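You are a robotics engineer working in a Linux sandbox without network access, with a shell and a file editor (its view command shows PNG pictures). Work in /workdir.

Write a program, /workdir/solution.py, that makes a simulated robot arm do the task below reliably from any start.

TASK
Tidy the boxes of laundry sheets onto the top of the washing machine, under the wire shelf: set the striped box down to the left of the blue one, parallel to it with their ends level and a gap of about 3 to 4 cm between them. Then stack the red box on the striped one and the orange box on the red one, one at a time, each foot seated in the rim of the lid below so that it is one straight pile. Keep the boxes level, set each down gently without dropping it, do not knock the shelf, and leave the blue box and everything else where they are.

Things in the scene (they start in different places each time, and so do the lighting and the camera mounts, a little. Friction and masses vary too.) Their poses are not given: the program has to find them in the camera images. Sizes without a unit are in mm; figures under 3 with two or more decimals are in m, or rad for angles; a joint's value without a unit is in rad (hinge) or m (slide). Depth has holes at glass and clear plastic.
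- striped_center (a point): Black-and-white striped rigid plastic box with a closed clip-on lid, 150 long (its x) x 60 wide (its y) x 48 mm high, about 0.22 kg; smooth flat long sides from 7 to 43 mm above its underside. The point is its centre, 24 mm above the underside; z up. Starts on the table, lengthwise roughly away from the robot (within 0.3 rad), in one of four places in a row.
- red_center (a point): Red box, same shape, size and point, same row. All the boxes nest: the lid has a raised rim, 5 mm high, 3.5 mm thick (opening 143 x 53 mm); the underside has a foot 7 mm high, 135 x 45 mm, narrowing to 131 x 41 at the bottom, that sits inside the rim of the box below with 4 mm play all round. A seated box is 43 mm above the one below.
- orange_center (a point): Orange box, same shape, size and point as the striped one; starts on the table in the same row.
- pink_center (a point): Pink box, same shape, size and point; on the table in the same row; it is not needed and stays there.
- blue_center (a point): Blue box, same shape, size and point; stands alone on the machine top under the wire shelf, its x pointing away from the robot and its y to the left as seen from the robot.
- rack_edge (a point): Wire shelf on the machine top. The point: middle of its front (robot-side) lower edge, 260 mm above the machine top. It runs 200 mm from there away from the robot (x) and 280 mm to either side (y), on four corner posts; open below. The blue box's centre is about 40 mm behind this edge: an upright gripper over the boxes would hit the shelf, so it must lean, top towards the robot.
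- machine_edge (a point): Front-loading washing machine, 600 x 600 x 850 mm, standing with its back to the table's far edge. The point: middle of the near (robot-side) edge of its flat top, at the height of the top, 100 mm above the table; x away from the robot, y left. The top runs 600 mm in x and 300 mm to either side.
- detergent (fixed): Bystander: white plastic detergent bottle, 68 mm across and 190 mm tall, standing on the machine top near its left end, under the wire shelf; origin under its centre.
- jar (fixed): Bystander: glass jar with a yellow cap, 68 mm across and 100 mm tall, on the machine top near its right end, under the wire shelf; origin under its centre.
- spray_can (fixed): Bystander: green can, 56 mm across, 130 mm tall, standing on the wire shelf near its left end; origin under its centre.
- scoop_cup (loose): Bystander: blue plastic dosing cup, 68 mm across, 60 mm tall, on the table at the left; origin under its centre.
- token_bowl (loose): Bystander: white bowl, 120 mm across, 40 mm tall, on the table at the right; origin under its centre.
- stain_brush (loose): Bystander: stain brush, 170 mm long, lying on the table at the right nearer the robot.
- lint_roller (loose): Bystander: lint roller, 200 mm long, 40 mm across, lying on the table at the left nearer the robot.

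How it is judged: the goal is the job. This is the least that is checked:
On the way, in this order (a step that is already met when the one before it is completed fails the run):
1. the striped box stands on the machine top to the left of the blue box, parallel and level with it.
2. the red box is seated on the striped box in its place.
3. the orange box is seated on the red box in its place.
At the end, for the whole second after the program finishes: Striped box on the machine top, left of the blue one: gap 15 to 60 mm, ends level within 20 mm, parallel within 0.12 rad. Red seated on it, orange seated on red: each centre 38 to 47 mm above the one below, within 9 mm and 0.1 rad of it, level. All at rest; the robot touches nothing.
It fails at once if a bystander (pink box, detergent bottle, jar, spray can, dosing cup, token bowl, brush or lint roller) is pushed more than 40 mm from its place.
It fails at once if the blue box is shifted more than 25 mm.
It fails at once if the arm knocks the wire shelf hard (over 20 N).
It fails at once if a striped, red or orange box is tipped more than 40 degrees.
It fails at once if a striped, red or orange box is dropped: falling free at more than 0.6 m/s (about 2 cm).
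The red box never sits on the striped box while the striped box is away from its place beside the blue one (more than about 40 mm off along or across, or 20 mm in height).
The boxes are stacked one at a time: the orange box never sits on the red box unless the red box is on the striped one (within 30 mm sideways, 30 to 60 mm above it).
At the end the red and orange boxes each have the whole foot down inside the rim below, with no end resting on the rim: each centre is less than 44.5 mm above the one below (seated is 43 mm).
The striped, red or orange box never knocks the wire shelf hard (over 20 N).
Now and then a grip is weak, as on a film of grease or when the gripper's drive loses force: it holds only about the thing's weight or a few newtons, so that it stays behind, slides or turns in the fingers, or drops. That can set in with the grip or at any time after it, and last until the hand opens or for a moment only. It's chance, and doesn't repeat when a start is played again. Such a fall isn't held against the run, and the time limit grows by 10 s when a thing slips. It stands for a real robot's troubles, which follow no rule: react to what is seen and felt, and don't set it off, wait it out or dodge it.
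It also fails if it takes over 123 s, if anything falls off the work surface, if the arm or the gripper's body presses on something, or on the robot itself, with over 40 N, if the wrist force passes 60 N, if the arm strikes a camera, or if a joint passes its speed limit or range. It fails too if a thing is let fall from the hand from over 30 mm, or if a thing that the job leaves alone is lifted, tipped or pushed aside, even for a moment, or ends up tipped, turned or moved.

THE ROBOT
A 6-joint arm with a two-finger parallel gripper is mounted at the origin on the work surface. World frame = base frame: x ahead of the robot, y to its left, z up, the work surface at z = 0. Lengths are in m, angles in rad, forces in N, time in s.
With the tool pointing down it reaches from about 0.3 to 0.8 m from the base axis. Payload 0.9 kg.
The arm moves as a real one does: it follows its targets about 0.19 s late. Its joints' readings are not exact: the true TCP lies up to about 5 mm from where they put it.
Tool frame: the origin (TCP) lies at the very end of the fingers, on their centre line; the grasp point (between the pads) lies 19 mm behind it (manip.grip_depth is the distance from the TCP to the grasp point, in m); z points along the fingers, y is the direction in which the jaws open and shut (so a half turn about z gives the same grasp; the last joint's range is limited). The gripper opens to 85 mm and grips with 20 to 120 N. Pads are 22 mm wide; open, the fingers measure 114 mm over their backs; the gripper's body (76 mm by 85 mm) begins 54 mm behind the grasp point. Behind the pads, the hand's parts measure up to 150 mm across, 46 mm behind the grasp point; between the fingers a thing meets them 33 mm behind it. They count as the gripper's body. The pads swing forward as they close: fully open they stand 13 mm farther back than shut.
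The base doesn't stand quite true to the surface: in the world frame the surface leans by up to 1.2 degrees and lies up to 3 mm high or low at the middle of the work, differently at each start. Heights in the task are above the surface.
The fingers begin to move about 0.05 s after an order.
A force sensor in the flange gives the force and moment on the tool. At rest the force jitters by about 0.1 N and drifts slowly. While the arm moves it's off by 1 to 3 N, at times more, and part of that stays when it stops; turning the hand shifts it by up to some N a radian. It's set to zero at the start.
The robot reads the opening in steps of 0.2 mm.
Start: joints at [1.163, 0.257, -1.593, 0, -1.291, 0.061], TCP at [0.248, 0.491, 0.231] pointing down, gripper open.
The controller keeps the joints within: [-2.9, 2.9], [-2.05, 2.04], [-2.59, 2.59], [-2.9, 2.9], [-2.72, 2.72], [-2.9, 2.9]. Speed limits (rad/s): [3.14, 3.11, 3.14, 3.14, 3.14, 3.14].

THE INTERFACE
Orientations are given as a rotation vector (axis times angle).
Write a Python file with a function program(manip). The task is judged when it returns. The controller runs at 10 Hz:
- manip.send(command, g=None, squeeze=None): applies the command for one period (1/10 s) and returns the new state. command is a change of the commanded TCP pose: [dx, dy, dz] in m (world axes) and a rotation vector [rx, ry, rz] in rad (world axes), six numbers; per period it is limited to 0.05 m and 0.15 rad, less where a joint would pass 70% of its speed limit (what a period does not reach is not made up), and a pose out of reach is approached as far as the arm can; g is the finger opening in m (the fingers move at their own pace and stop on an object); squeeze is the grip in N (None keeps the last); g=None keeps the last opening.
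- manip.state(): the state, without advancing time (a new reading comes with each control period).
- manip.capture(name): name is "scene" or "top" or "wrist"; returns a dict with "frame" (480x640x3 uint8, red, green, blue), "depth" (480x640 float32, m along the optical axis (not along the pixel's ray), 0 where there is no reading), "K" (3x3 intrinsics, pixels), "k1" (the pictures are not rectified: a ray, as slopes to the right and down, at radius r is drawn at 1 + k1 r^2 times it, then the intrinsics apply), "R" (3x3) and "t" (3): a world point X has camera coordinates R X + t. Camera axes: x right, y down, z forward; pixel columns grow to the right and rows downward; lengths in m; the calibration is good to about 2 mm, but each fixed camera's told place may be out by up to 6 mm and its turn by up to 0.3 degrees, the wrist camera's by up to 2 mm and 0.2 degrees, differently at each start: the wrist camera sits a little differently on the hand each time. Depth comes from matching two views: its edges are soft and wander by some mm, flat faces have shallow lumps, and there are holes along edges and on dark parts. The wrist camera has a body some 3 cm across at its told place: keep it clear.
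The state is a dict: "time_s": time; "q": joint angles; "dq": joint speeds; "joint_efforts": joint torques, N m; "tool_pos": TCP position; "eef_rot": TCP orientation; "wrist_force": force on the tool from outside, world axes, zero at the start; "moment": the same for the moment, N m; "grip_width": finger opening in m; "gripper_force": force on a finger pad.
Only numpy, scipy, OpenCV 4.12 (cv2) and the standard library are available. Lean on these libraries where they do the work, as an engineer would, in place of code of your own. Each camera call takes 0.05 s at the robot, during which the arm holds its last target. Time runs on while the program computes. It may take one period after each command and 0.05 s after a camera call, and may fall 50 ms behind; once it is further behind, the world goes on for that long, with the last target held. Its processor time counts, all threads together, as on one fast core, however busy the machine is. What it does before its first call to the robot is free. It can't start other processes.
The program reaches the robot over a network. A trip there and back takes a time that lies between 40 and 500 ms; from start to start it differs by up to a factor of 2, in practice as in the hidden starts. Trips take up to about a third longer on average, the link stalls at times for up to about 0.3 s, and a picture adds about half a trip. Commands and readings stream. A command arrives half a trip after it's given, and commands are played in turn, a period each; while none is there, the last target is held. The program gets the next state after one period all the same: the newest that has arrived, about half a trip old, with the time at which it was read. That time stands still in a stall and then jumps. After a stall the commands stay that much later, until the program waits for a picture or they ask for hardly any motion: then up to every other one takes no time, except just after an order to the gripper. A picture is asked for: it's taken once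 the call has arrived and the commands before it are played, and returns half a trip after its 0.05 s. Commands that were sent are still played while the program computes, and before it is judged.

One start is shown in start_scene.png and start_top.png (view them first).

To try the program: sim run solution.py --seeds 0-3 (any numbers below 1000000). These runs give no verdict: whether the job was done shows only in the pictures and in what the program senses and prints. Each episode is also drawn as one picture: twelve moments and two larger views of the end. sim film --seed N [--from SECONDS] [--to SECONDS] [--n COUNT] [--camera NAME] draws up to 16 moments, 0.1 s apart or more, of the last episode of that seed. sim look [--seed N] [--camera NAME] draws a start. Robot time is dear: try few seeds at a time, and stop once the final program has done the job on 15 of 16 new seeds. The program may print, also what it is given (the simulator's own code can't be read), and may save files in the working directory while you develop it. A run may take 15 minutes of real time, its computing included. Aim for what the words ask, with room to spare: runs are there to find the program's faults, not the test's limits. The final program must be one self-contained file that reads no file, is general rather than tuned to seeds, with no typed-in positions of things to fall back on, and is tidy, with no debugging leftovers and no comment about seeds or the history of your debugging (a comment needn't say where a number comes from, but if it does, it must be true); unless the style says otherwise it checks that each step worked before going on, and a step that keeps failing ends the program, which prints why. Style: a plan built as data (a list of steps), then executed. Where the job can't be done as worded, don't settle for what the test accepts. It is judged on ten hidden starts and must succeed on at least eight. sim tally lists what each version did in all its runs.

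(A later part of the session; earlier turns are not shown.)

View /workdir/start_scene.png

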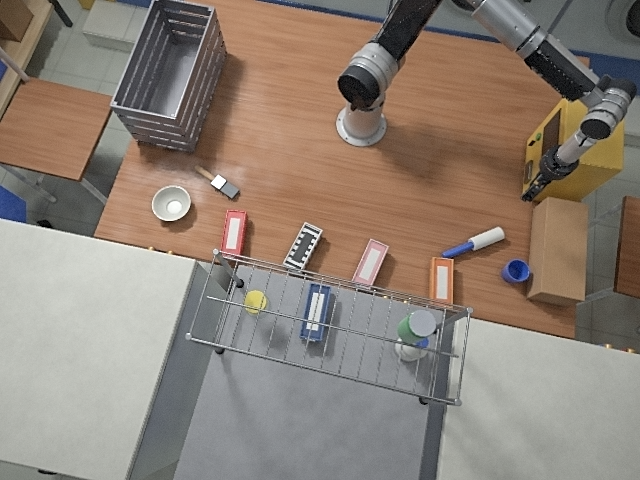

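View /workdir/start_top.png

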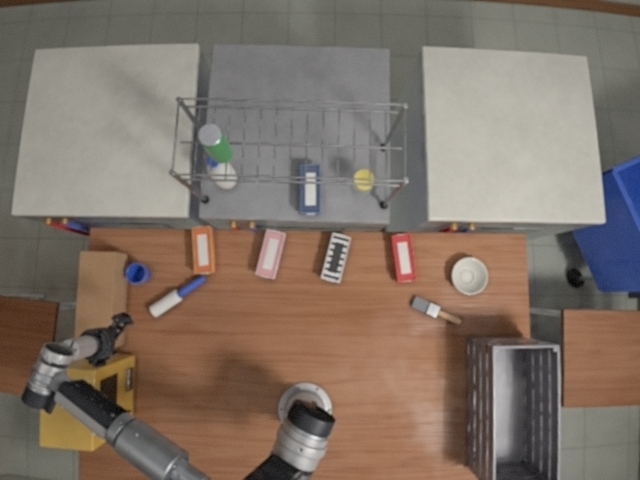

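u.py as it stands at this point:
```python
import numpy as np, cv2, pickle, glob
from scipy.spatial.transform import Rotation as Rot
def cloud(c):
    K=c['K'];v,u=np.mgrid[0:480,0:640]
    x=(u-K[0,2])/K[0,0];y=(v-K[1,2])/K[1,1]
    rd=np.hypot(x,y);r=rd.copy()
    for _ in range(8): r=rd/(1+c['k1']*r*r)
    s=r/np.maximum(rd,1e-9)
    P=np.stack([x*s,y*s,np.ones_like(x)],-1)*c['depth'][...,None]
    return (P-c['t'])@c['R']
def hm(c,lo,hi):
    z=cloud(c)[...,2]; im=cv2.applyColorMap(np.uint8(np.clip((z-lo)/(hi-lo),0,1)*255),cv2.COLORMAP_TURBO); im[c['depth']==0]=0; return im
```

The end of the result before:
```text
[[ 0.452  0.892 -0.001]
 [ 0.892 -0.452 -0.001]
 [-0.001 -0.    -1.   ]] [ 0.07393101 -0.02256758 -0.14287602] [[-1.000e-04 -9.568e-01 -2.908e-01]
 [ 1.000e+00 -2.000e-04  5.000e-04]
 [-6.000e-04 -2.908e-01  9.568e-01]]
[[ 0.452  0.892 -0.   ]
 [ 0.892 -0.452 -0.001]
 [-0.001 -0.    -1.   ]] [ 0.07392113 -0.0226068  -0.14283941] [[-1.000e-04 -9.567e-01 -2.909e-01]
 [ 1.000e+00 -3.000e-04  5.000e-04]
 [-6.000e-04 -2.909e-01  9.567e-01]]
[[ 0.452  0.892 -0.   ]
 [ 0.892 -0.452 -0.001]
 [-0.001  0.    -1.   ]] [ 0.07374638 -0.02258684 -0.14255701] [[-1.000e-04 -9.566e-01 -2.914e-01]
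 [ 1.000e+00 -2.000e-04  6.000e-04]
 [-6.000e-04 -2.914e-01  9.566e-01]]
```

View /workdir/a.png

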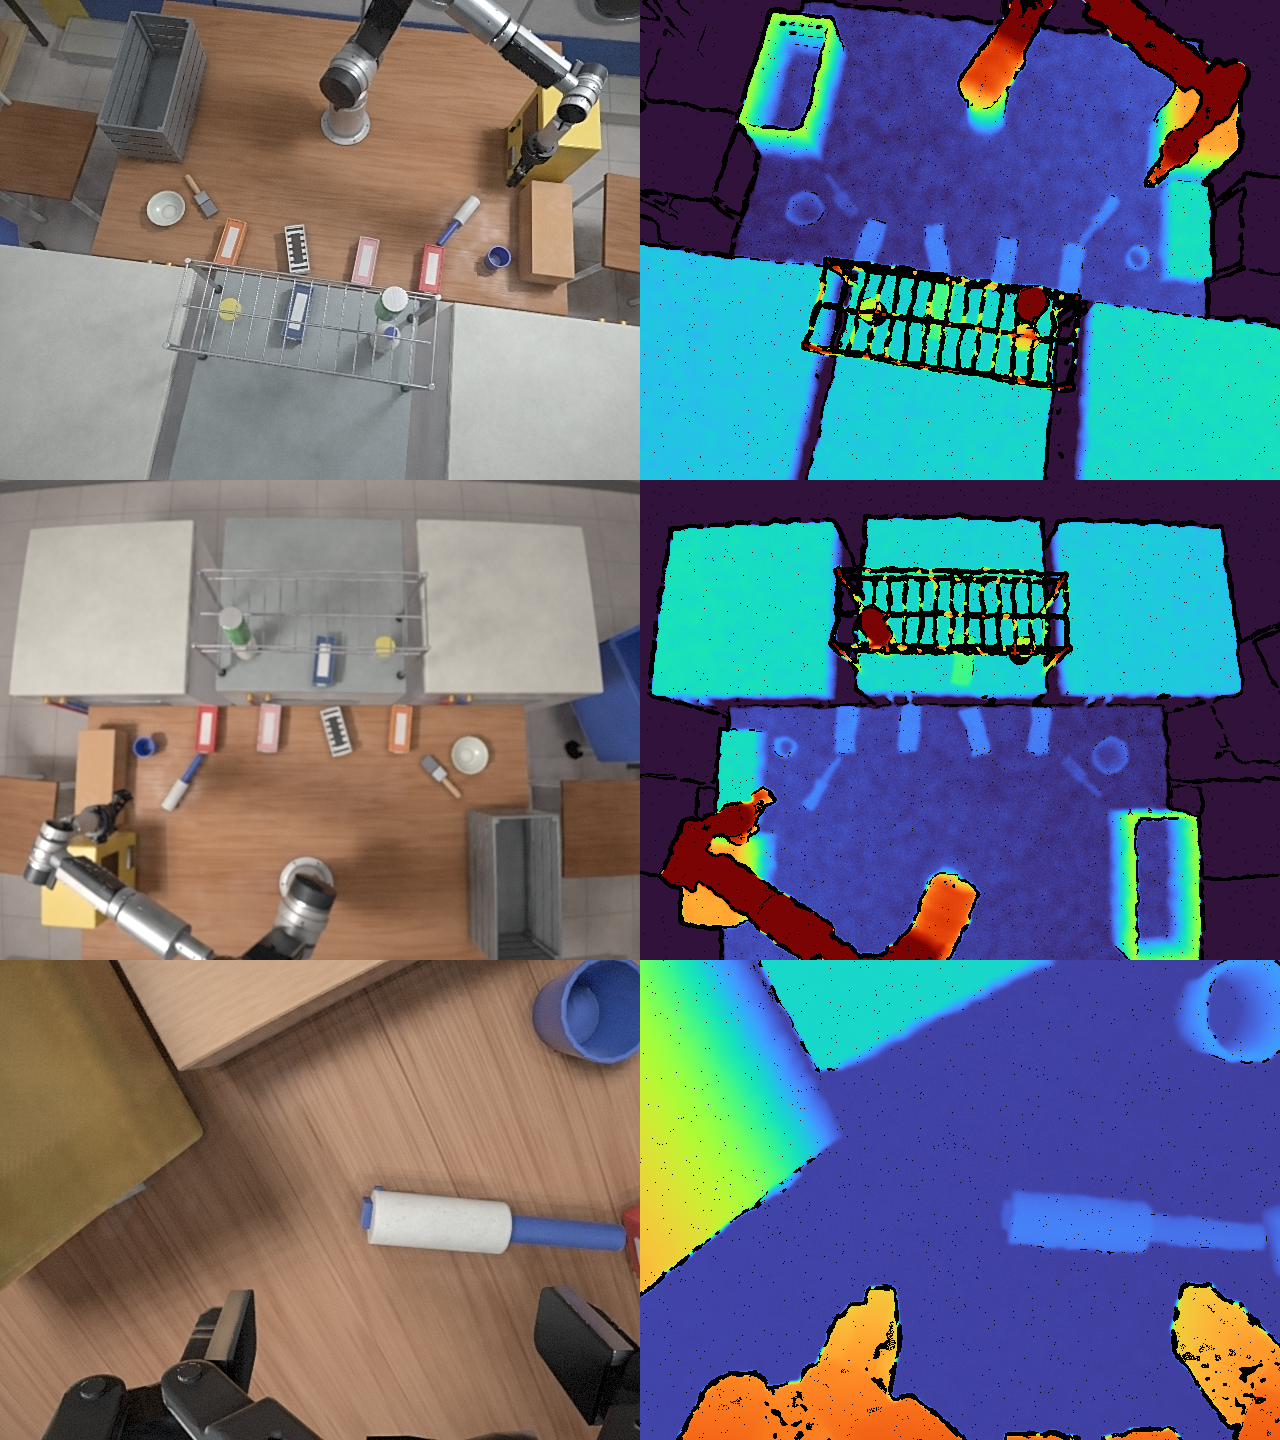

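```bash
cd /workdir; python3 -c "
from u import *
ims=[]
for f in sorted(glob.glob('d/c*.pkl')):
    d=pickle.load(open(f,'rb'));c=d['top'];P=cloud(c);ok=c['depth']>0
    # ortho
    row=[]
    for n in ['top','scene']:
        c=d[n];P=cloud(c);ok=c['depth']>0
        im=np.zeros((500,600,3),np.uint8);p=P[ok];col=c['frame'][ok][:,::-1];o=np.argsort(p[:,2]);p=p[o];col=col[o]
        for dr in (0,1):
          for dc in (0,1):
            r=((0.9-p[:,0])*500).astype(int)+dr;cc=((0.6-p[:,1])*500).astype(int)+dc;m=(r>=0)&(r<500)&(cc>=0)&(cc<600);im[r[m],cc[m]]=col[m]
        for x in np.arange(0,.9,.1): cv2.line(im,(0,int((0.9-x)*500)),(600,int((0.9-x)*500)),(0,255,0),1);cv2.putText(im,'%.1f'%x,(0,int((0.9-x)*500)),0,.4,(0,255,255))
        cv2.line(im,(300,0),(300,500),(0,255,0),1)
        row.append(im)
    ims.append(np.hstack(row))
cv2.imwrite('a.png',np.vstack(ims))
"
cat > kin.py <<'E'
import numpy as np, pickle
from scipy.spatial.transform import Rotation as Rot
def program(manip):
    log=[];caps=[]
    s=manip.state();cur=[s['tool_pos'].copy(),Rot.from_rotvec(s['eef_rot'])]
    def go(p,yaw,lean,roll=0):
        R=Rot.from_euler('z',yaw)*Rot.from_euler('y',-lean)*Rot.from_euler('x',np.pi+roll)
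        dp=np.array(p)-cur[0];dr=(R*cur[1].inv()).as_rotvec()
        n=int(max(np.linalg.norm(dp)/.015,np.linalg.norm(dr)/.05))+1
        for i in range(n): log.append(manip.send(np.r_[dp,dr]/n))
        for i in range(7): log.append(manip.send(np.zeros(6)))
        cur[:]=[np.array(p),R];s=log[-1]
        print(p,s['tool_pos'].round(4),s['q'].round(2),(Rot.from_rotvec(s['eef_rot'])*R.inv()).magnitude(),s['wrist_force'].round(1))
        caps.append((s,{n:manip.capture(n) for n in ['wrist','scene','top']}))
    go([.3,.42,.3],1.0,0)
    go([.42,.25,.25],0,.3,.2)
    go([.43,.1,.22],0,.3)
    go([.47,0,.22],0,.7)
    go([.45,-.2,.22],.2,.5)
    pickle.dump((log,caps),open('d/kin.pkl','wb'))
E
sim run kin.py --seeds 0
```

View /workdir/a.png

```text
seed 0: ran (17.48 s)
  peaks (forces smoothed over 0.04 s; joint_speed as a share of its limit): {'wrist_N': 0.81, 'joint_speed': 0.4}
  printed:
    [0.3, 0.42, 0.3] [0.2998 0.4206 0.2999] [ 1.02  0.14 -1.58  0.   -1.42  0.02] 0.0007308965993854409 [-0.   0.2 -0.2]
    [0.42, 0.25, 0.25] [0.4199 0.2507 0.2506] [ 0.61 -0.15 -2.02 -0.   -0.91  0.58] 0.0020679588948770847 [ 3.4 -3.3  2.1]
    [0.43, 0.1, 0.22] [0.4295 0.1006 0.2205] [ 0.38 -0.2  -2.14 -0.14 -0.94  0.45] 0.0009263363011727398 [ 3.9 -3.5  1.7]
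    [0.47, 0, 0.22] [0.47   0.0006 0.2207] [ 0.12 -0.37 -2.4  -0.19 -0.43  0.27] 0.0023441786574738975 [ 2.3 -3.5  3.1]
    [0.45, -0.2, 0.22] [ 0.4499 -0.1987  0.2208] [-0.57 -0.11 -2.05  0.45 -0.87 -1.  ] 0.0035564975759793203 [ 3.  -2.6  2. ]
seed 0 drawn, picture: /workdir/pics/film_4_0.png
1 run
```

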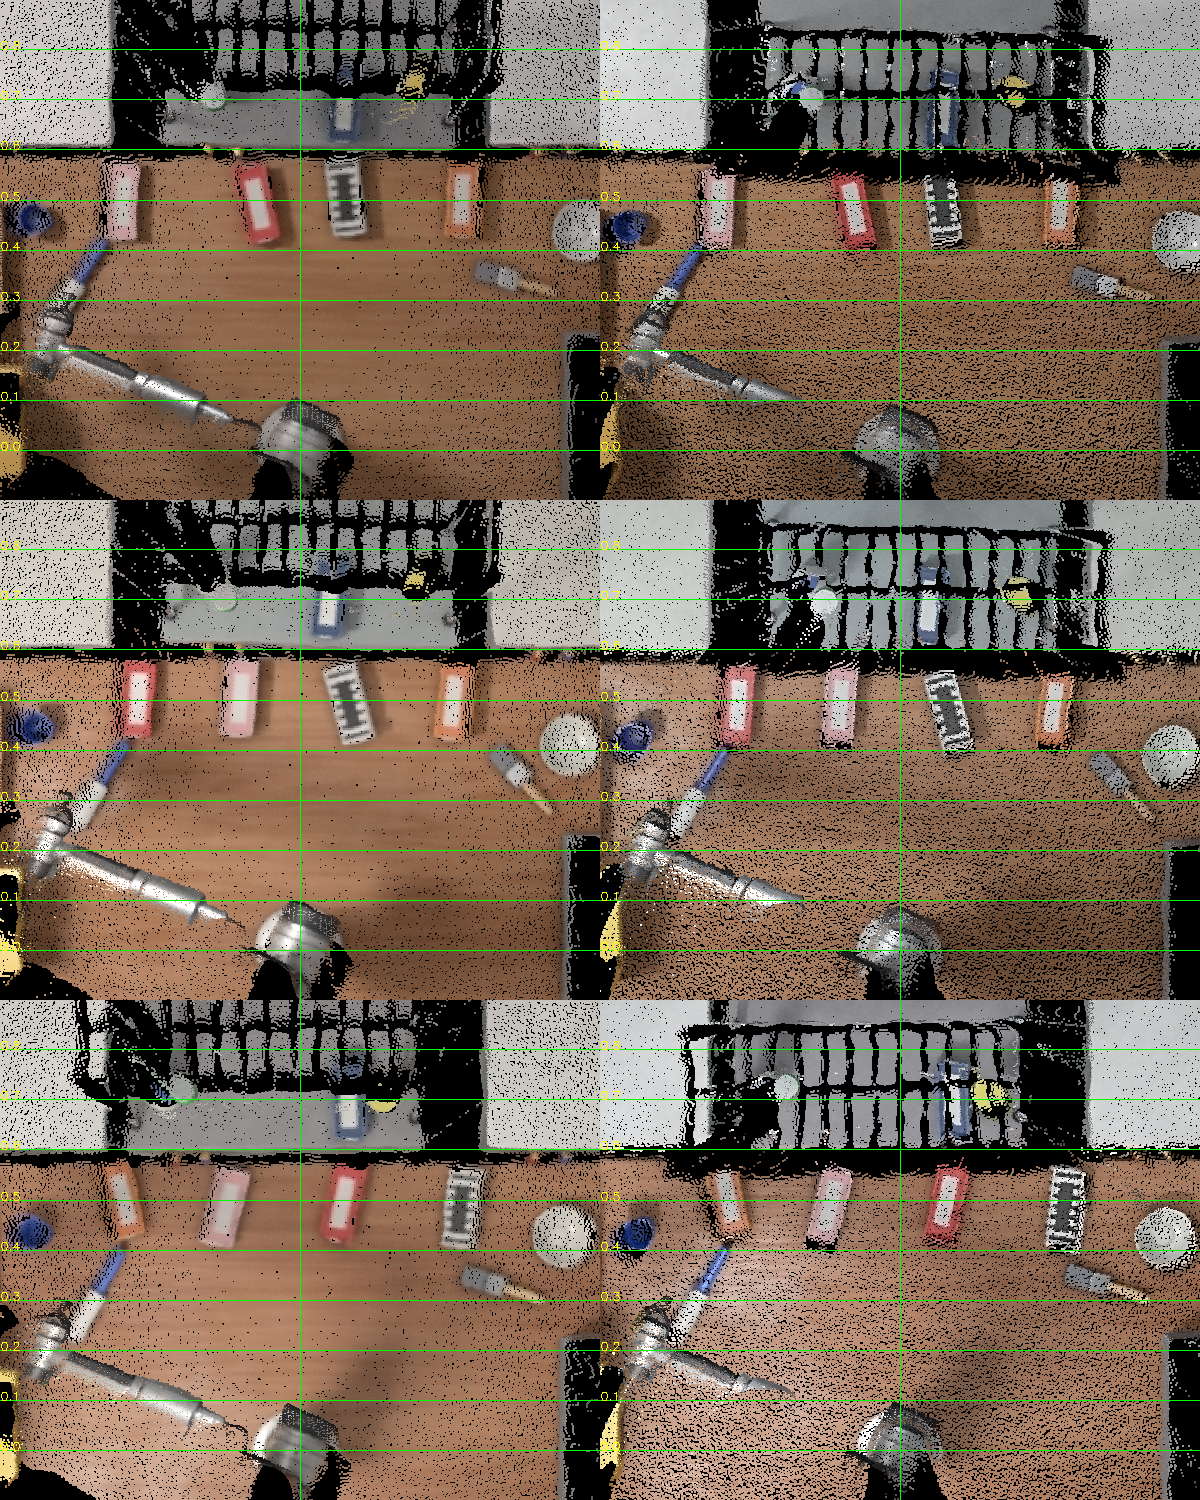

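```bash
cd /workdir; cat > fit.py <<'E'
from u import *
from scipy.optimize import least_squares
log,caps=pickle.load(open('d/kin.pkl','rb'))
Q=np.array([s['q'] for s in log]);Pp=np.array([s['tool_pos'] for s in log]);RR=Rot.from_rotvec([s['eef_rot'] for s in log])
import itertools
best=[]
for sg in itertools.product([1,-1],repeat=5):
    ax=np.array([[0,0,1],[0,sg[0],0],[0,sg[1],0],[0,0,sg[2]],[0,sg[3],0],[0,0,sg[4]]],float)
    for a4 in (0,1):
      for a6 in (0,1):
        a=ax.copy()
        if a4:a[3]=[sg[2],0,0]
        if a6:a[5]=[sg[4],0,0]
        R=Rot.identity(len(Q))
        for j in range(6): R=R*Rot.from_rotvec(Q[:,j:j+1]*a[j])
        M=R.inv()*RR; best.append(((M*M.mean().inv()).magnitude().max(),a,M.mean()))
best.sort(key=lambda b:b[0]);e,a,M=best[0];print(e,a,M.as_matrix().round(3),best[1][0])
R=Rot.identity(len(Q));A=[]
for j in range(6):
    R=R*Rot.from_rotvec(Q[:,j:j+1]*a[j]);A.append(R.as_matrix())
A=np.concatenate(A,2).reshape(-1,18);x=np.linalg.lstsq(A,Pp.ravel(),rcond=1e-6)[0];print(x.reshape(6,3).round(4),abs(A@x-Pp.ravel()).max())
cv2.imwrite('a.png',np.vstack([np.hstack([c['wrist']['frame'][...,::-1],hm(c['wrist'],-.02,.2),c['scene']['frame'][...,::-1]]) for s,c in caps[1:]]))
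E
python3 fit.py
```

View /workdir/a.png

```text
1.3546188205885487e-15 [[ 0.  0.  1.]
 [ 0.  1.  0.]
 [ 0. -1.  0.]
 [ 0.  0.  1.]
 [ 0. -1.  0.]
 [ 0.  0.  1.]] [[-1. -0.  0.]
 [ 0. -1.  0.]
 [ 0.  0.  1.]] 0.312963840138483
[[ 0.      0.0042  0.2706]
 [-0.      0.0042  0.4098]
 [ 0.      0.0042  0.2314]
 [ 0.     -0.023   0.2314]
 [-0.     -0.0229  0.1539]
 [ 0.     -0.      0.1539]] 1.3704315460216776e-15
```

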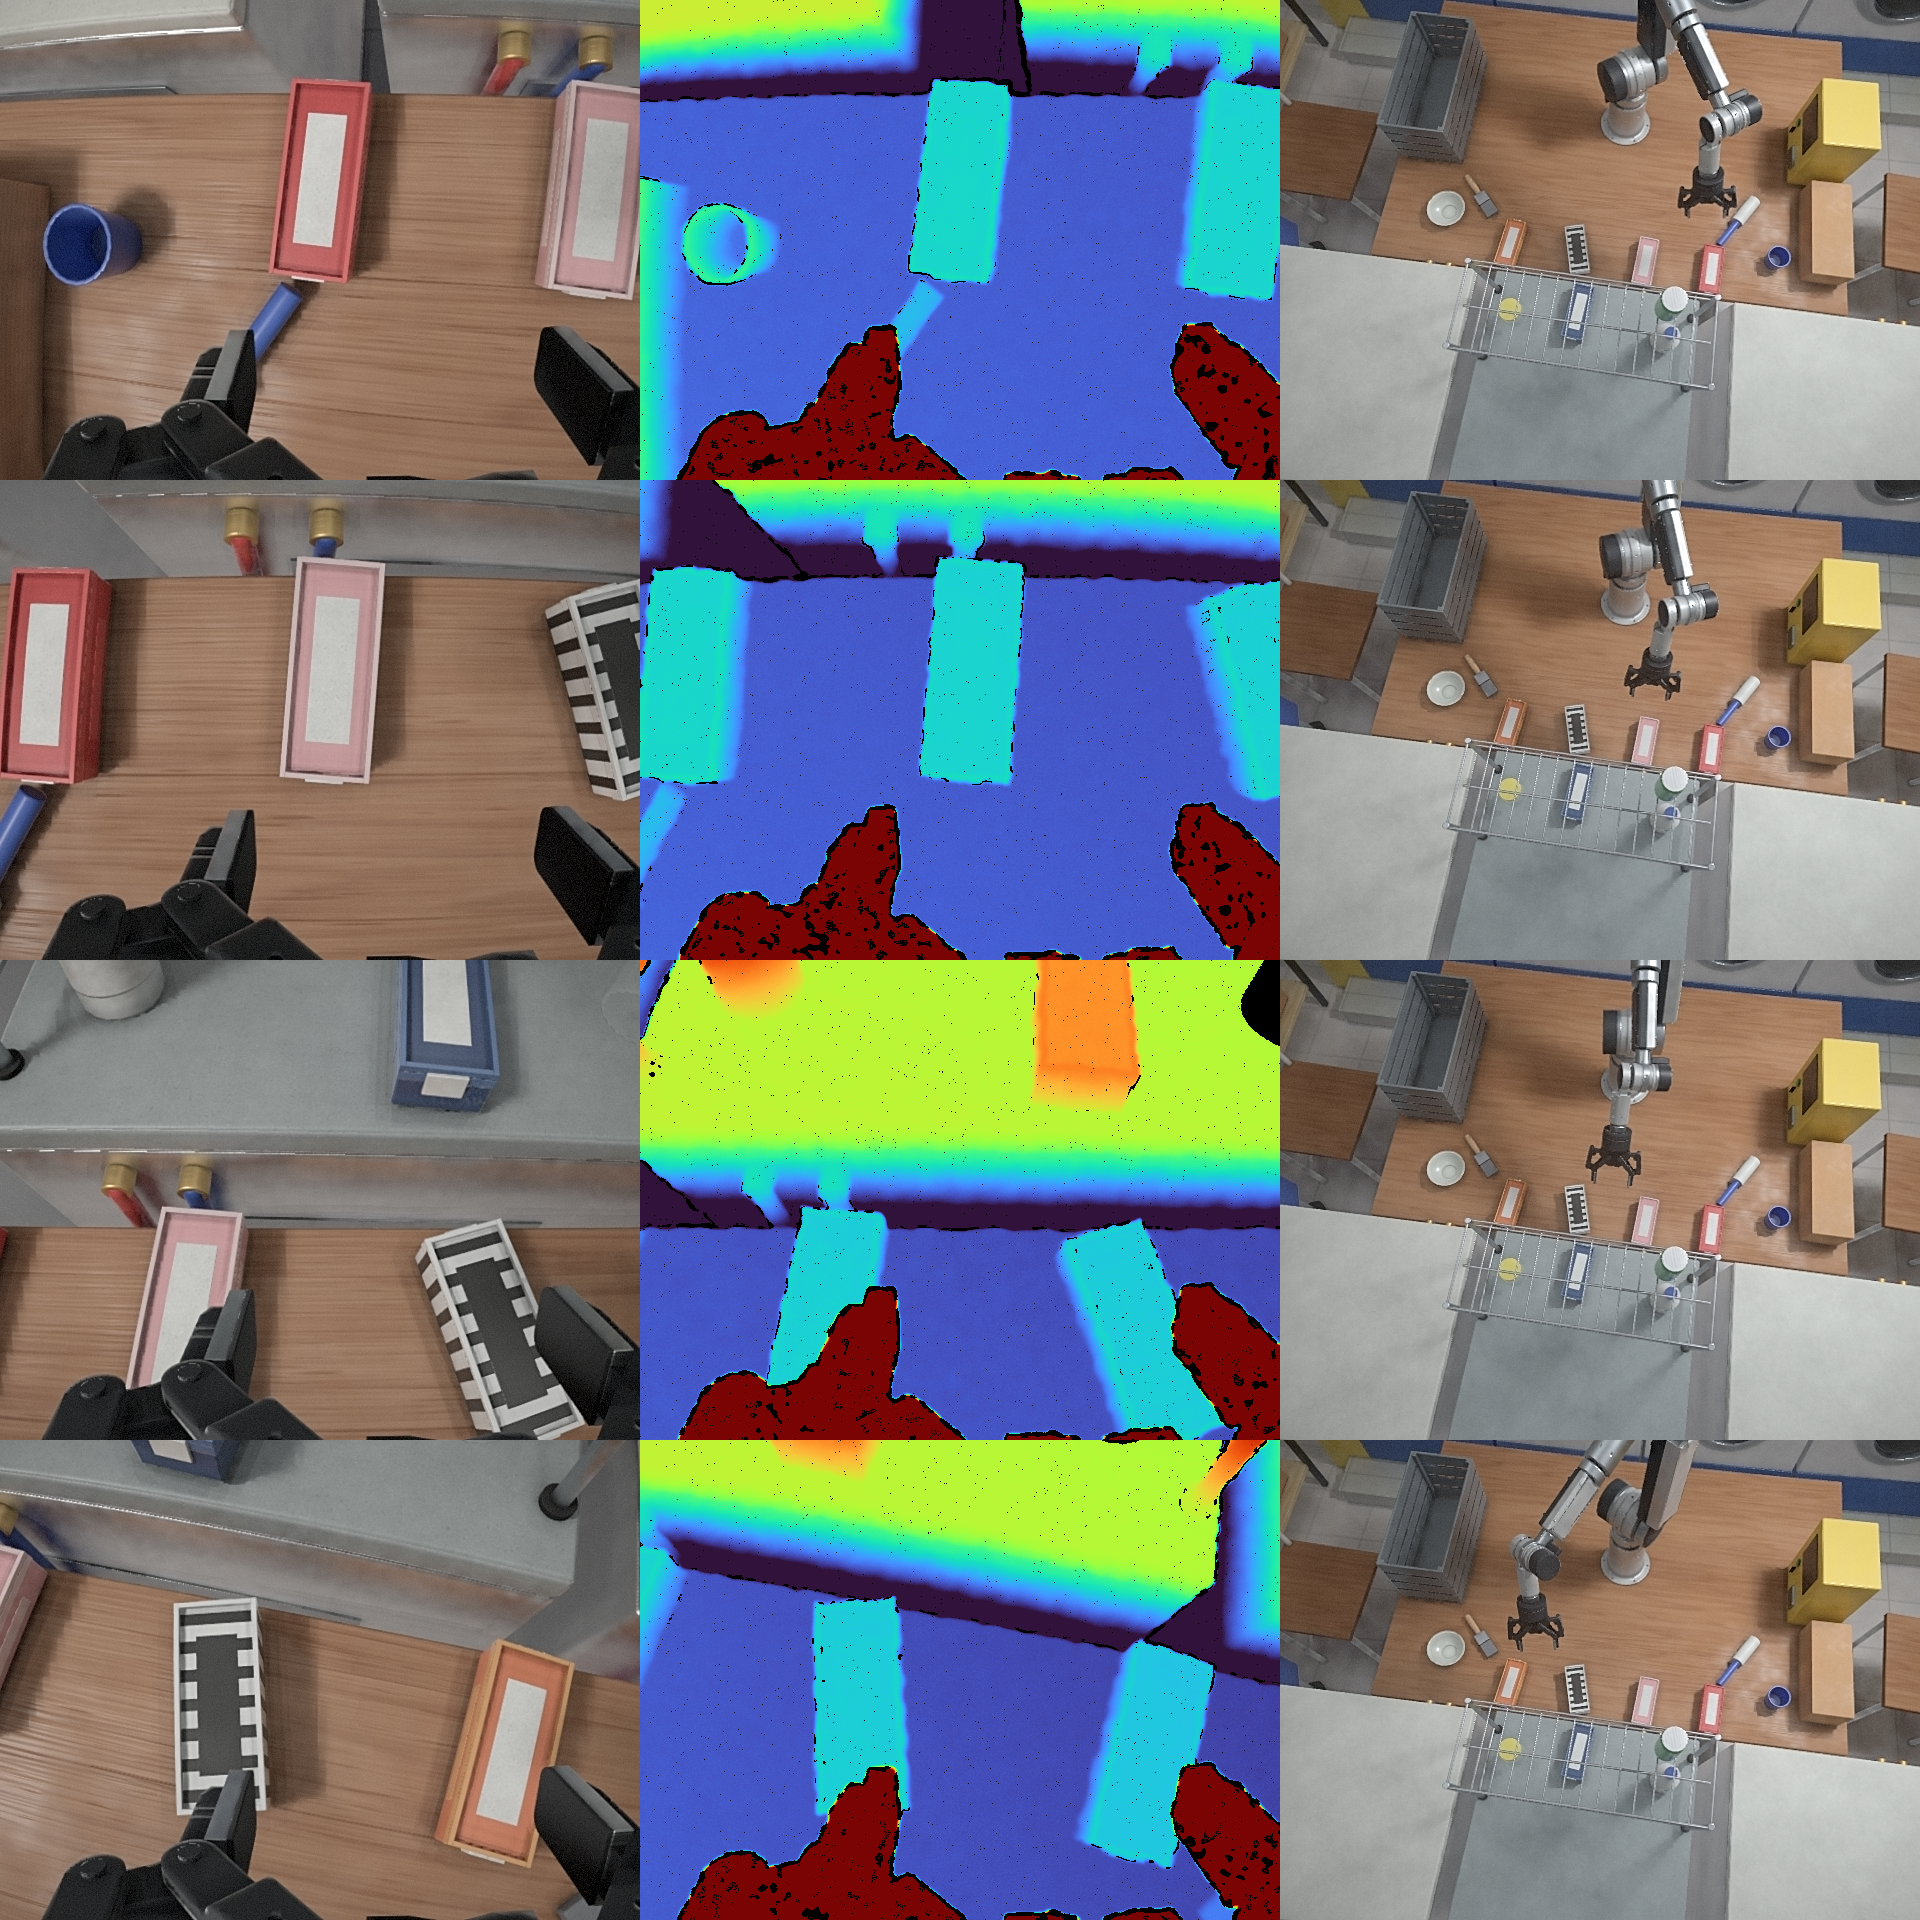

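```bash
cd /workdir; cat > ik.py <<'E'
from u import *
AX=np.array([[0,0,1],[0,1,0],[0,-1,0],[0,0,1],[0,-1,0],[0,0,1.]])
L=np.array([[0,.0126,.2706],[0,0,.4098],[0,0,.4628],[0,-.0459,0],[0,0,.3078],[0,0,0]])
def fk(q):
    R=np.eye(3);p=np.zeros(3);o=[];z=[]
    for a,l,t in zip(AX,L,q):
        o.append(p);z.append(R@a);R=R@cv2.Rodrigues(a*t)[0];p=p+R@l
    z=np.array(z);J=np.vstack([np.cross(z,p-np.array(o)).T,z.T])
    return p,R@np.diag([-1,-1,1.]),J
def ik(p,R,q):
    q=q.copy()
    for i in range(60):
        a,b,J=fk(q);e=np.r_[p-a,Rot.from_matrix(R@b.T).as_rotvec()]
        if abs(e).max()<1e-5:break
        d=np.linalg.solve(J.T@J+1e-5*np.eye(6),J.T@e);q+=d/max(1,abs(d).max()/.3)
    return q
def tool(yaw,lean): return (Rot.from_euler('z',yaw)*Rot.from_euler('y',-lean)*Rot.from_euler('x',np.pi)).as_matrix()
if __name__=='__main__':
  q0=np.array([0,-.1,-2,0,-.8,0.]);np.set_printoptions(precision=2,suppress=True,linewidth=150)
  for lean,d in [(32,.01),(40,.048),(43,.042),(45,.038),(50,.025)]:
    print('lean',lean,d)
    for x,y,yaw in [(.485,.1,.3),(.485,.1,0),(.485,.1,-.3),(.485,-.1,-.3),(.485,-.1,.3),(.485,.34,-.3),(.485,-.34,.3),(.485,0,0),(.52,0,0),(.6,0,0),(.69,0,0),(.69,.08,-.1),(.69,-.05,.1)]:
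        R=tool(yaw,np.radians(lean));o=[]
        for z in ([.038,.08,.23] if x<.5 else [.14,.18,.235]):
            p=np.array([x-d*np.cos(yaw),y-d*np.sin(yaw),z])+R[:,2]*.019
            o.append(ik(p,R,q0)[2:])
        print(x,y,yaw,*o)
E
python3 ik.py; python3 -c "
from u import *
log,caps=pickle.load(open('d/kin.pkl','rb'))
for s,cs in caps:
  for n in ['wrist','top','scene']:
    c=cs[n];P=cloud(c)[c['depth']>0];P=P[(abs(P[:,2])<.02)&(P[:,0]<.56)&(P[:,0]>.1)&(abs(P[:,1])<.5)]
    m=np.ones(len(P),bool)
    for t in (.008,.005,.003,.003):
        A=np.c_[P[:,0]-.5,P[:,1],np.ones(len(P))];w=np.linalg.lstsq(A[m],P[m,2],rcond=None)[0];r=P[:,2]-A@w;m=abs(r)<t
    print(n,(w*1000).round(1),(r[m].std()*1000).round(2))
im=np.hstack([cv2.resize(caps[1][1]['wrist']['frame'][60:300,240:400],None,fx=4,fy=4,interpolation=cv2.INTER_CUBIC),cv2.resize(caps[4][1]['wrist']['frame'][140:380,150:290],None,fx=4,fy=4,interpolation=cv2.INTER_CUBIC),cv2.resize(caps[4][1]['wrist']['frame'][190:430,420:590],None,fx=4,fy=4,interpolation=cv2.INTER_CUBIC)])
cv2.imwrite('a.png',im[...,::-1])
"
```

View /workdir/a.png

```text
lean 32 0.01
0.485 0.1 0.3 [-2.32  0.48 -0.07 -0.53] [-2.34  0.15 -0.16 -0.19] [-2.22  0.04 -0.58 -0.07]
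0.485 0.1 0 [-2.45 -2.08 -0.12  2.25] [-2.44 -1.13 -0.19  1.4 ] [-2.25 -0.36 -0.6   0.64]
0.485 0.1 -0.3 [-2.4  -1.43 -0.36  2.04] [-2.38 -1.11 -0.41  1.73] [-2.22 -0.59 -0.74  1.17]
0.485 -0.1 -0.3 [-2.38 -3.15  0.01  3.11] [-2.44 -0.94 -0.12  1.1 ] [-2.25 -0.23 -0.58  0.4 ]
0.485 -0.1 0.3 [-2.22  1.01 -0.41 -1.58] [-2.22  0.82 -0.47 -1.36] [-2.12  0.48 -0.76 -0.93]
0.485 0.34 -0.3 [-1.98 -0.94 -0.66  1.96] [-1.97 -0.85 -0.72  1.86] [-1.85 -0.65 -0.97  1.56]
0.485 -0.34 0.3 [-1.83  0.81 -0.72 -1.74] [-1.83  0.75 -0.77 -1.65] [-1.73  0.6  -1.01 -1.4 ]
0.485 0 0 [-2.41 -0.06 -0.02  0.17] [-2.43 -0.45 -0.11  0.52] [-2.26 -0.1  -0.58  0.17]
0.52 0 0 [-2.28 -0.16 -0.31  0.23] [-2.24 -0.12 -0.42  0.19] [-2.17 -0.09 -0.57  0.16]
0.6 0 0 [-2.08 -0.12 -0.33  0.18] [-2.04 -0.1  -0.43  0.15] [-1.98 -0.08 -0.56  0.13]
0.69 0 0 [-1.83 -0.09 -0.39  0.13] [-1.8  -0.07 -0.47  0.12] [-1.74 -0.06 -0.59  0.1 ]
0.69 0.08 -0.1 [-1.83 -0.44 -0.42  0.69] [-1.8  -0.37 -0.51  0.62] [-1.74 -0.31 -0.62  0.54]
0.69 -0.05 0.1 [-1.78  0.21 -0.43 -0.33] [-1.76  0.18 -0.51 -0.29] [-1.71  0.15 -0.62 -0.26]
lean 40 0.048
0.485 0.1 0.3 [-2.56 -0.14  0.26  0.09] [-2.57 -0.34  0.13  0.29] [-2.4   0.08 -0.44 -0.12]
0.485 0.1 0 [-2.57 -2.75 -0.3   2.9 ] [-2.6  -2.38 -0.19  2.55] [-2.45 -0.64 -0.51  0.95]
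0.485 0.1 -0.3 [-2.52 -1.83 -0.49  2.53] [-2.52 -1.55 -0.5   2.25] [-2.38 -0.86 -0.75  1.5 ]
0.485 -0.1 -0.3 [-2.54 -3.25 -0.24  3.22] [-2.51 -3.5  -0.05  3.48] [-2.45 -0.44 -0.45  0.63]
0.485 -0.1 0.3 [-2.33  1.4  -0.53 -2.13] [-2.33  1.2  -0.55 -1.88] [-2.24  0.73 -0.77 -1.24]
0.485 0.34 -0.3 [-2.06 -1.16 -0.75  2.27] [-2.05 -1.07 -0.79  2.16] [-1.95 -0.84 -1.    1.81]
0.485 -0.34 0.3 [-1.89  1.02 -0.81 -2.04] [-1.89  0.96 -0.85 -1.94] [-1.81  0.78 -1.05 -1.63]
0.485 0 0 [-2.54  0.35  0.23 -0.25] [-2.47  1.11  0.02 -1.08] [-2.45 -0.2  -0.44  0.28]
0.52 0 0 [-2.51 -0.68 -0.08  0.74] [-2.45 -0.3  -0.24  0.38] [-2.37 -0.18 -0.41  0.26]
0.6 0 0 [-2.32 -0.63 -0.07  0.68] [-2.26 -0.27 -0.21  0.33] [-2.19 -0.16 -0.36  0.22]
0.69 0 0 [-2.06 -0.34 -0.13  0.39] [-2.02 -0.2  -0.23  0.25] [-1.96 -0.13 -0.37  0.18]
0.69 0.08 -0.1 [-2.08 -1.13 -0.24  1.38] [-2.04 -0.83 -0.31  1.09] [-1.97 -0.61 -0.43  0.86]
0.69 -0.05 0.1 [-1.96  0.54 -0.25 -0.68] [-1.94  0.4  -0.32 -0.53] [-1.9   0.3  -0.43 -0.42]
lean 43 0.042
0.485 0.1 0.3 [-2.57 -0.11  0.35  0.06] [-2.58 -0.21  0.2   0.16] [-2.42  0.11 -0.37 -0.14]
0.485 0.1 0 [-2.58 -2.82 -0.38  2.97] [-2.6  -2.6  -0.25  2.76] [-2.48 -0.77 -0.45  1.07]
0.485 0.1 -0.3 [-2.53 -1.94 -0.55  2.64] [-2.53 -1.69 -0.53  2.38] [-2.4  -0.97 -0.73  1.6 ]
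0.485 -0.1 -0.3 [-2.56 -3.23 -0.34  3.19] [-2.55 -3.31 -0.16  3.28] [-2.48 -0.56 -0.38  0.74]
0.485 -0.1 0.3 [-2.33  1.51 -0.57 -2.26] [-2.33  1.33 -0.58 -2.02] [-2.25  0.82 -0.75 -1.34]
0.485 0.34 -0.3 [-2.07 -1.23 -0.77  2.35] [-2.06 -1.15 -0.81  2.23] [-1.97 -0.91 -1.    1.87]
0.485 -0.34 0.3 [-1.88  1.09 -0.83 -2.11] [-1.89  1.03 -0.87 -2.01] [-1.82  0.85 -1.05 -1.69]
0.485 0 0 [-2.56  0.27  0.33 -0.17] [-2.53  0.55  0.14 -0.46] [-2.48 -0.25 -0.36  0.33]
0.52 0 0 [-2.58 -1.3   0.02  1.3 ] [-2.49 -0.48 -0.15  0.55] [-2.4  -0.24 -0.33  0.31]
0.6 0 0 [-2.36 -0.77 -0.02  0.82] [-2.3  -0.48 -0.11  0.54] [-2.22 -0.22 -0.28  0.28]
0.69 0 0 [-2.13 -0.96 -0.02  0.98] [-2.05 -0.33 -0.15  0.37] [-1.99 -0.18 -0.29  0.22]
0.69 0.08 -0.1 [-2.11 -1.52 -0.21  1.74] [-2.08 -1.11 -0.26  1.35] [-2.01 -0.76 -0.36  1.01]
0.69 -0.05 0.1 [-1.96  0.75 -0.22 -0.9 ] [-1.95  0.54 -0.27 -0.67] [-1.92  0.38 -0.37 -0.5 ]
lean 45 0.038
0.485 0.1 0.3 [-2.57 -0.1   0.42  0.05] [-2.58 -0.17  0.26  0.12] [-2.43  0.13 -0.32 -0.17]
0.485 0.1 0 [-2.58 -2.85 -0.44  3.  ] [-2.6  -2.69 -0.3   2.84] [-2.51 -0.88 -0.41  1.17]
0.485 0.1 -0.3 [-2.53 -2.01 -0.59  2.7 ] [-2.54 -1.78 -0.56  2.46] [-2.42 -1.04 -0.72  1.67]
0.485 -0.1 -0.3 [-2.7  -2.62 -0.02  2.57] [-2.56 -3.27 -0.23  3.24] [-2.51 -0.66 -0.33  0.83]
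0.485 -0.1 0.3 [-2.34  1.58 -0.61 -2.35] [-2.34  1.4  -0.6  -2.11] [-2.26  0.89 -0.75 -1.4 ]
0.485 0.34 -0.3 [-2.07 -1.28 -0.8   2.39] [-2.07 -1.2  -0.83  2.28] [-1.98 -0.96 -1.    1.91]
0.485 -0.34 0.3 [-1.88  1.13 -0.85 -2.15] [-1.89  1.07 -0.89 -2.06] [-1.82  0.89 -1.06 -1.73]
0.485 0 0 [-2.57  0.24  0.4  -0.13] [-2.55  0.41  0.21 -0.32] [-2.5  -0.3  -0.31  0.38]
0.52 0 0 [-2.57 -0.69 -0.01  0.76] [-2.52 -0.79 -0.07  0.84] [-2.42 -0.3  -0.28  0.36]
0.6 0 0 [-2.24  0.4   0.02 -0.34] [-2.36 -1.29  0.    1.29] [-2.24 -0.28 -0.23  0.34]
0.69 0 0 [-2.07 -0.04 -0.03  0.11] [-2.09 -0.58 -0.07  0.62] [-2.01 -0.22 -0.23  0.27]
0.69 0.08 -0.1 [-2.12 -1.79 -0.2   1.99] [-2.1  -1.34 -0.23  1.56] [-2.03 -0.9  -0.33  1.14]
0.69 -0.05 0.1 [-1.96  0.94 -0.2  -1.09] [-1.95  0.67 -0.24 -0.8 ] [-1.93  0.45 -0.33 -0.57]
lean 50 0.025
0.485 0.1 0.3 [-2.57 -0.08  0.58  0.03] [-2.59 -0.11  0.42  0.07] [-2.45  0.26 -0.19 -0.3 ]
0.485 0.1 0 [-2.58 -2.9  -0.59  3.05] [-2.6  -2.82 -0.44  2.97] [-2.55 -1.26 -0.32  1.51]
0.485 0.1 -0.3 [-2.52 -2.14 -0.69  2.83] [-2.54 -1.96 -0.64  2.64] [-2.45 -1.24 -0.7   1.84]
0.485 -0.1 -0.3 [-2.52  0.46  0.55 -0.2 ] [-2.58 -3.23 -0.4   3.19] [-2.57 -1.1  -0.19  1.24]
0.485 -0.1 0.3 [-2.34  1.72 -0.69 -2.52] [-2.35  1.58 -0.67 -2.31] [-2.27  1.06 -0.74 -1.57]
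0.485 0.34 -0.3 [-2.07 -1.4  -0.85  2.5 ] [-2.07 -1.32 -0.87  2.39] [-2.01 -1.08 -1.01  2.01]
0.485 -0.34 0.3 [-1.88  1.24 -0.9  -2.26] [-1.89  1.18 -0.93 -2.16] [-1.84  1.01 -1.06 -1.82]
0.485 0 0 [-2.58  0.2   0.57 -0.08] [-2.58  0.27  0.39 -0.17] [-2.56 -0.58 -0.15  0.64]
0.52 0 0 [-2.45  0.57  0.14 -0.5 ] [-2.56 -0.69 -0.01  0.76] [-2.48 -0.62 -0.12  0.68]
0.6 0 0 [-2.26  0.48  0.13 -0.43] [-2.2   0.95  0.01 -0.92] [-2.31 -0.85 -0.05  0.88]
0.69 0 0 [-2.01  0.69  0.06 -0.65] [-2.06 -0.07  0.03  0.13] [-2.08 -0.65 -0.07  0.68]
0.69 0.08 -0.1 [-2.12 -2.3  -0.24  2.46] [-2.12 -1.95 -0.22  2.13] [-2.08 -1.38 -0.25  1.58]
0.69 -0.05 0.1 [-1.96  1.5  -0.22 -1.69] [-1.95  1.12 -0.21 -1.27] [-1.93  0.72 -0.25 -0.84]
wrist [-5.2  3.   4.7] 0.89
top [-1.7 12.8  5.3] 1.64
scene [-6.  13.6  4.3] 1.67
wrist [-6.6  6.1  1.4] 0.85
top [-3.  13.5  5. ] 1.65
scene [-6.8 14.4  4.3] 1.66
wrist [-8.4  7.2  1. ] 0.81
top [-2.1 13.2  5.2] 1.65
scene [-8.3 14.1  3.8] 1.67
wrist [-9.4  7.2 -0.6] 0.87
top [-2.1 12.7  5.1] 1.65
scene [-8.1 14.4  4. ] 1.68
wrist [-9.8 13.1  0.4] 0.84
top [-2.  13.2  5.2] 1.64
scene [-5.6 13.9  4.6] 1.68
```

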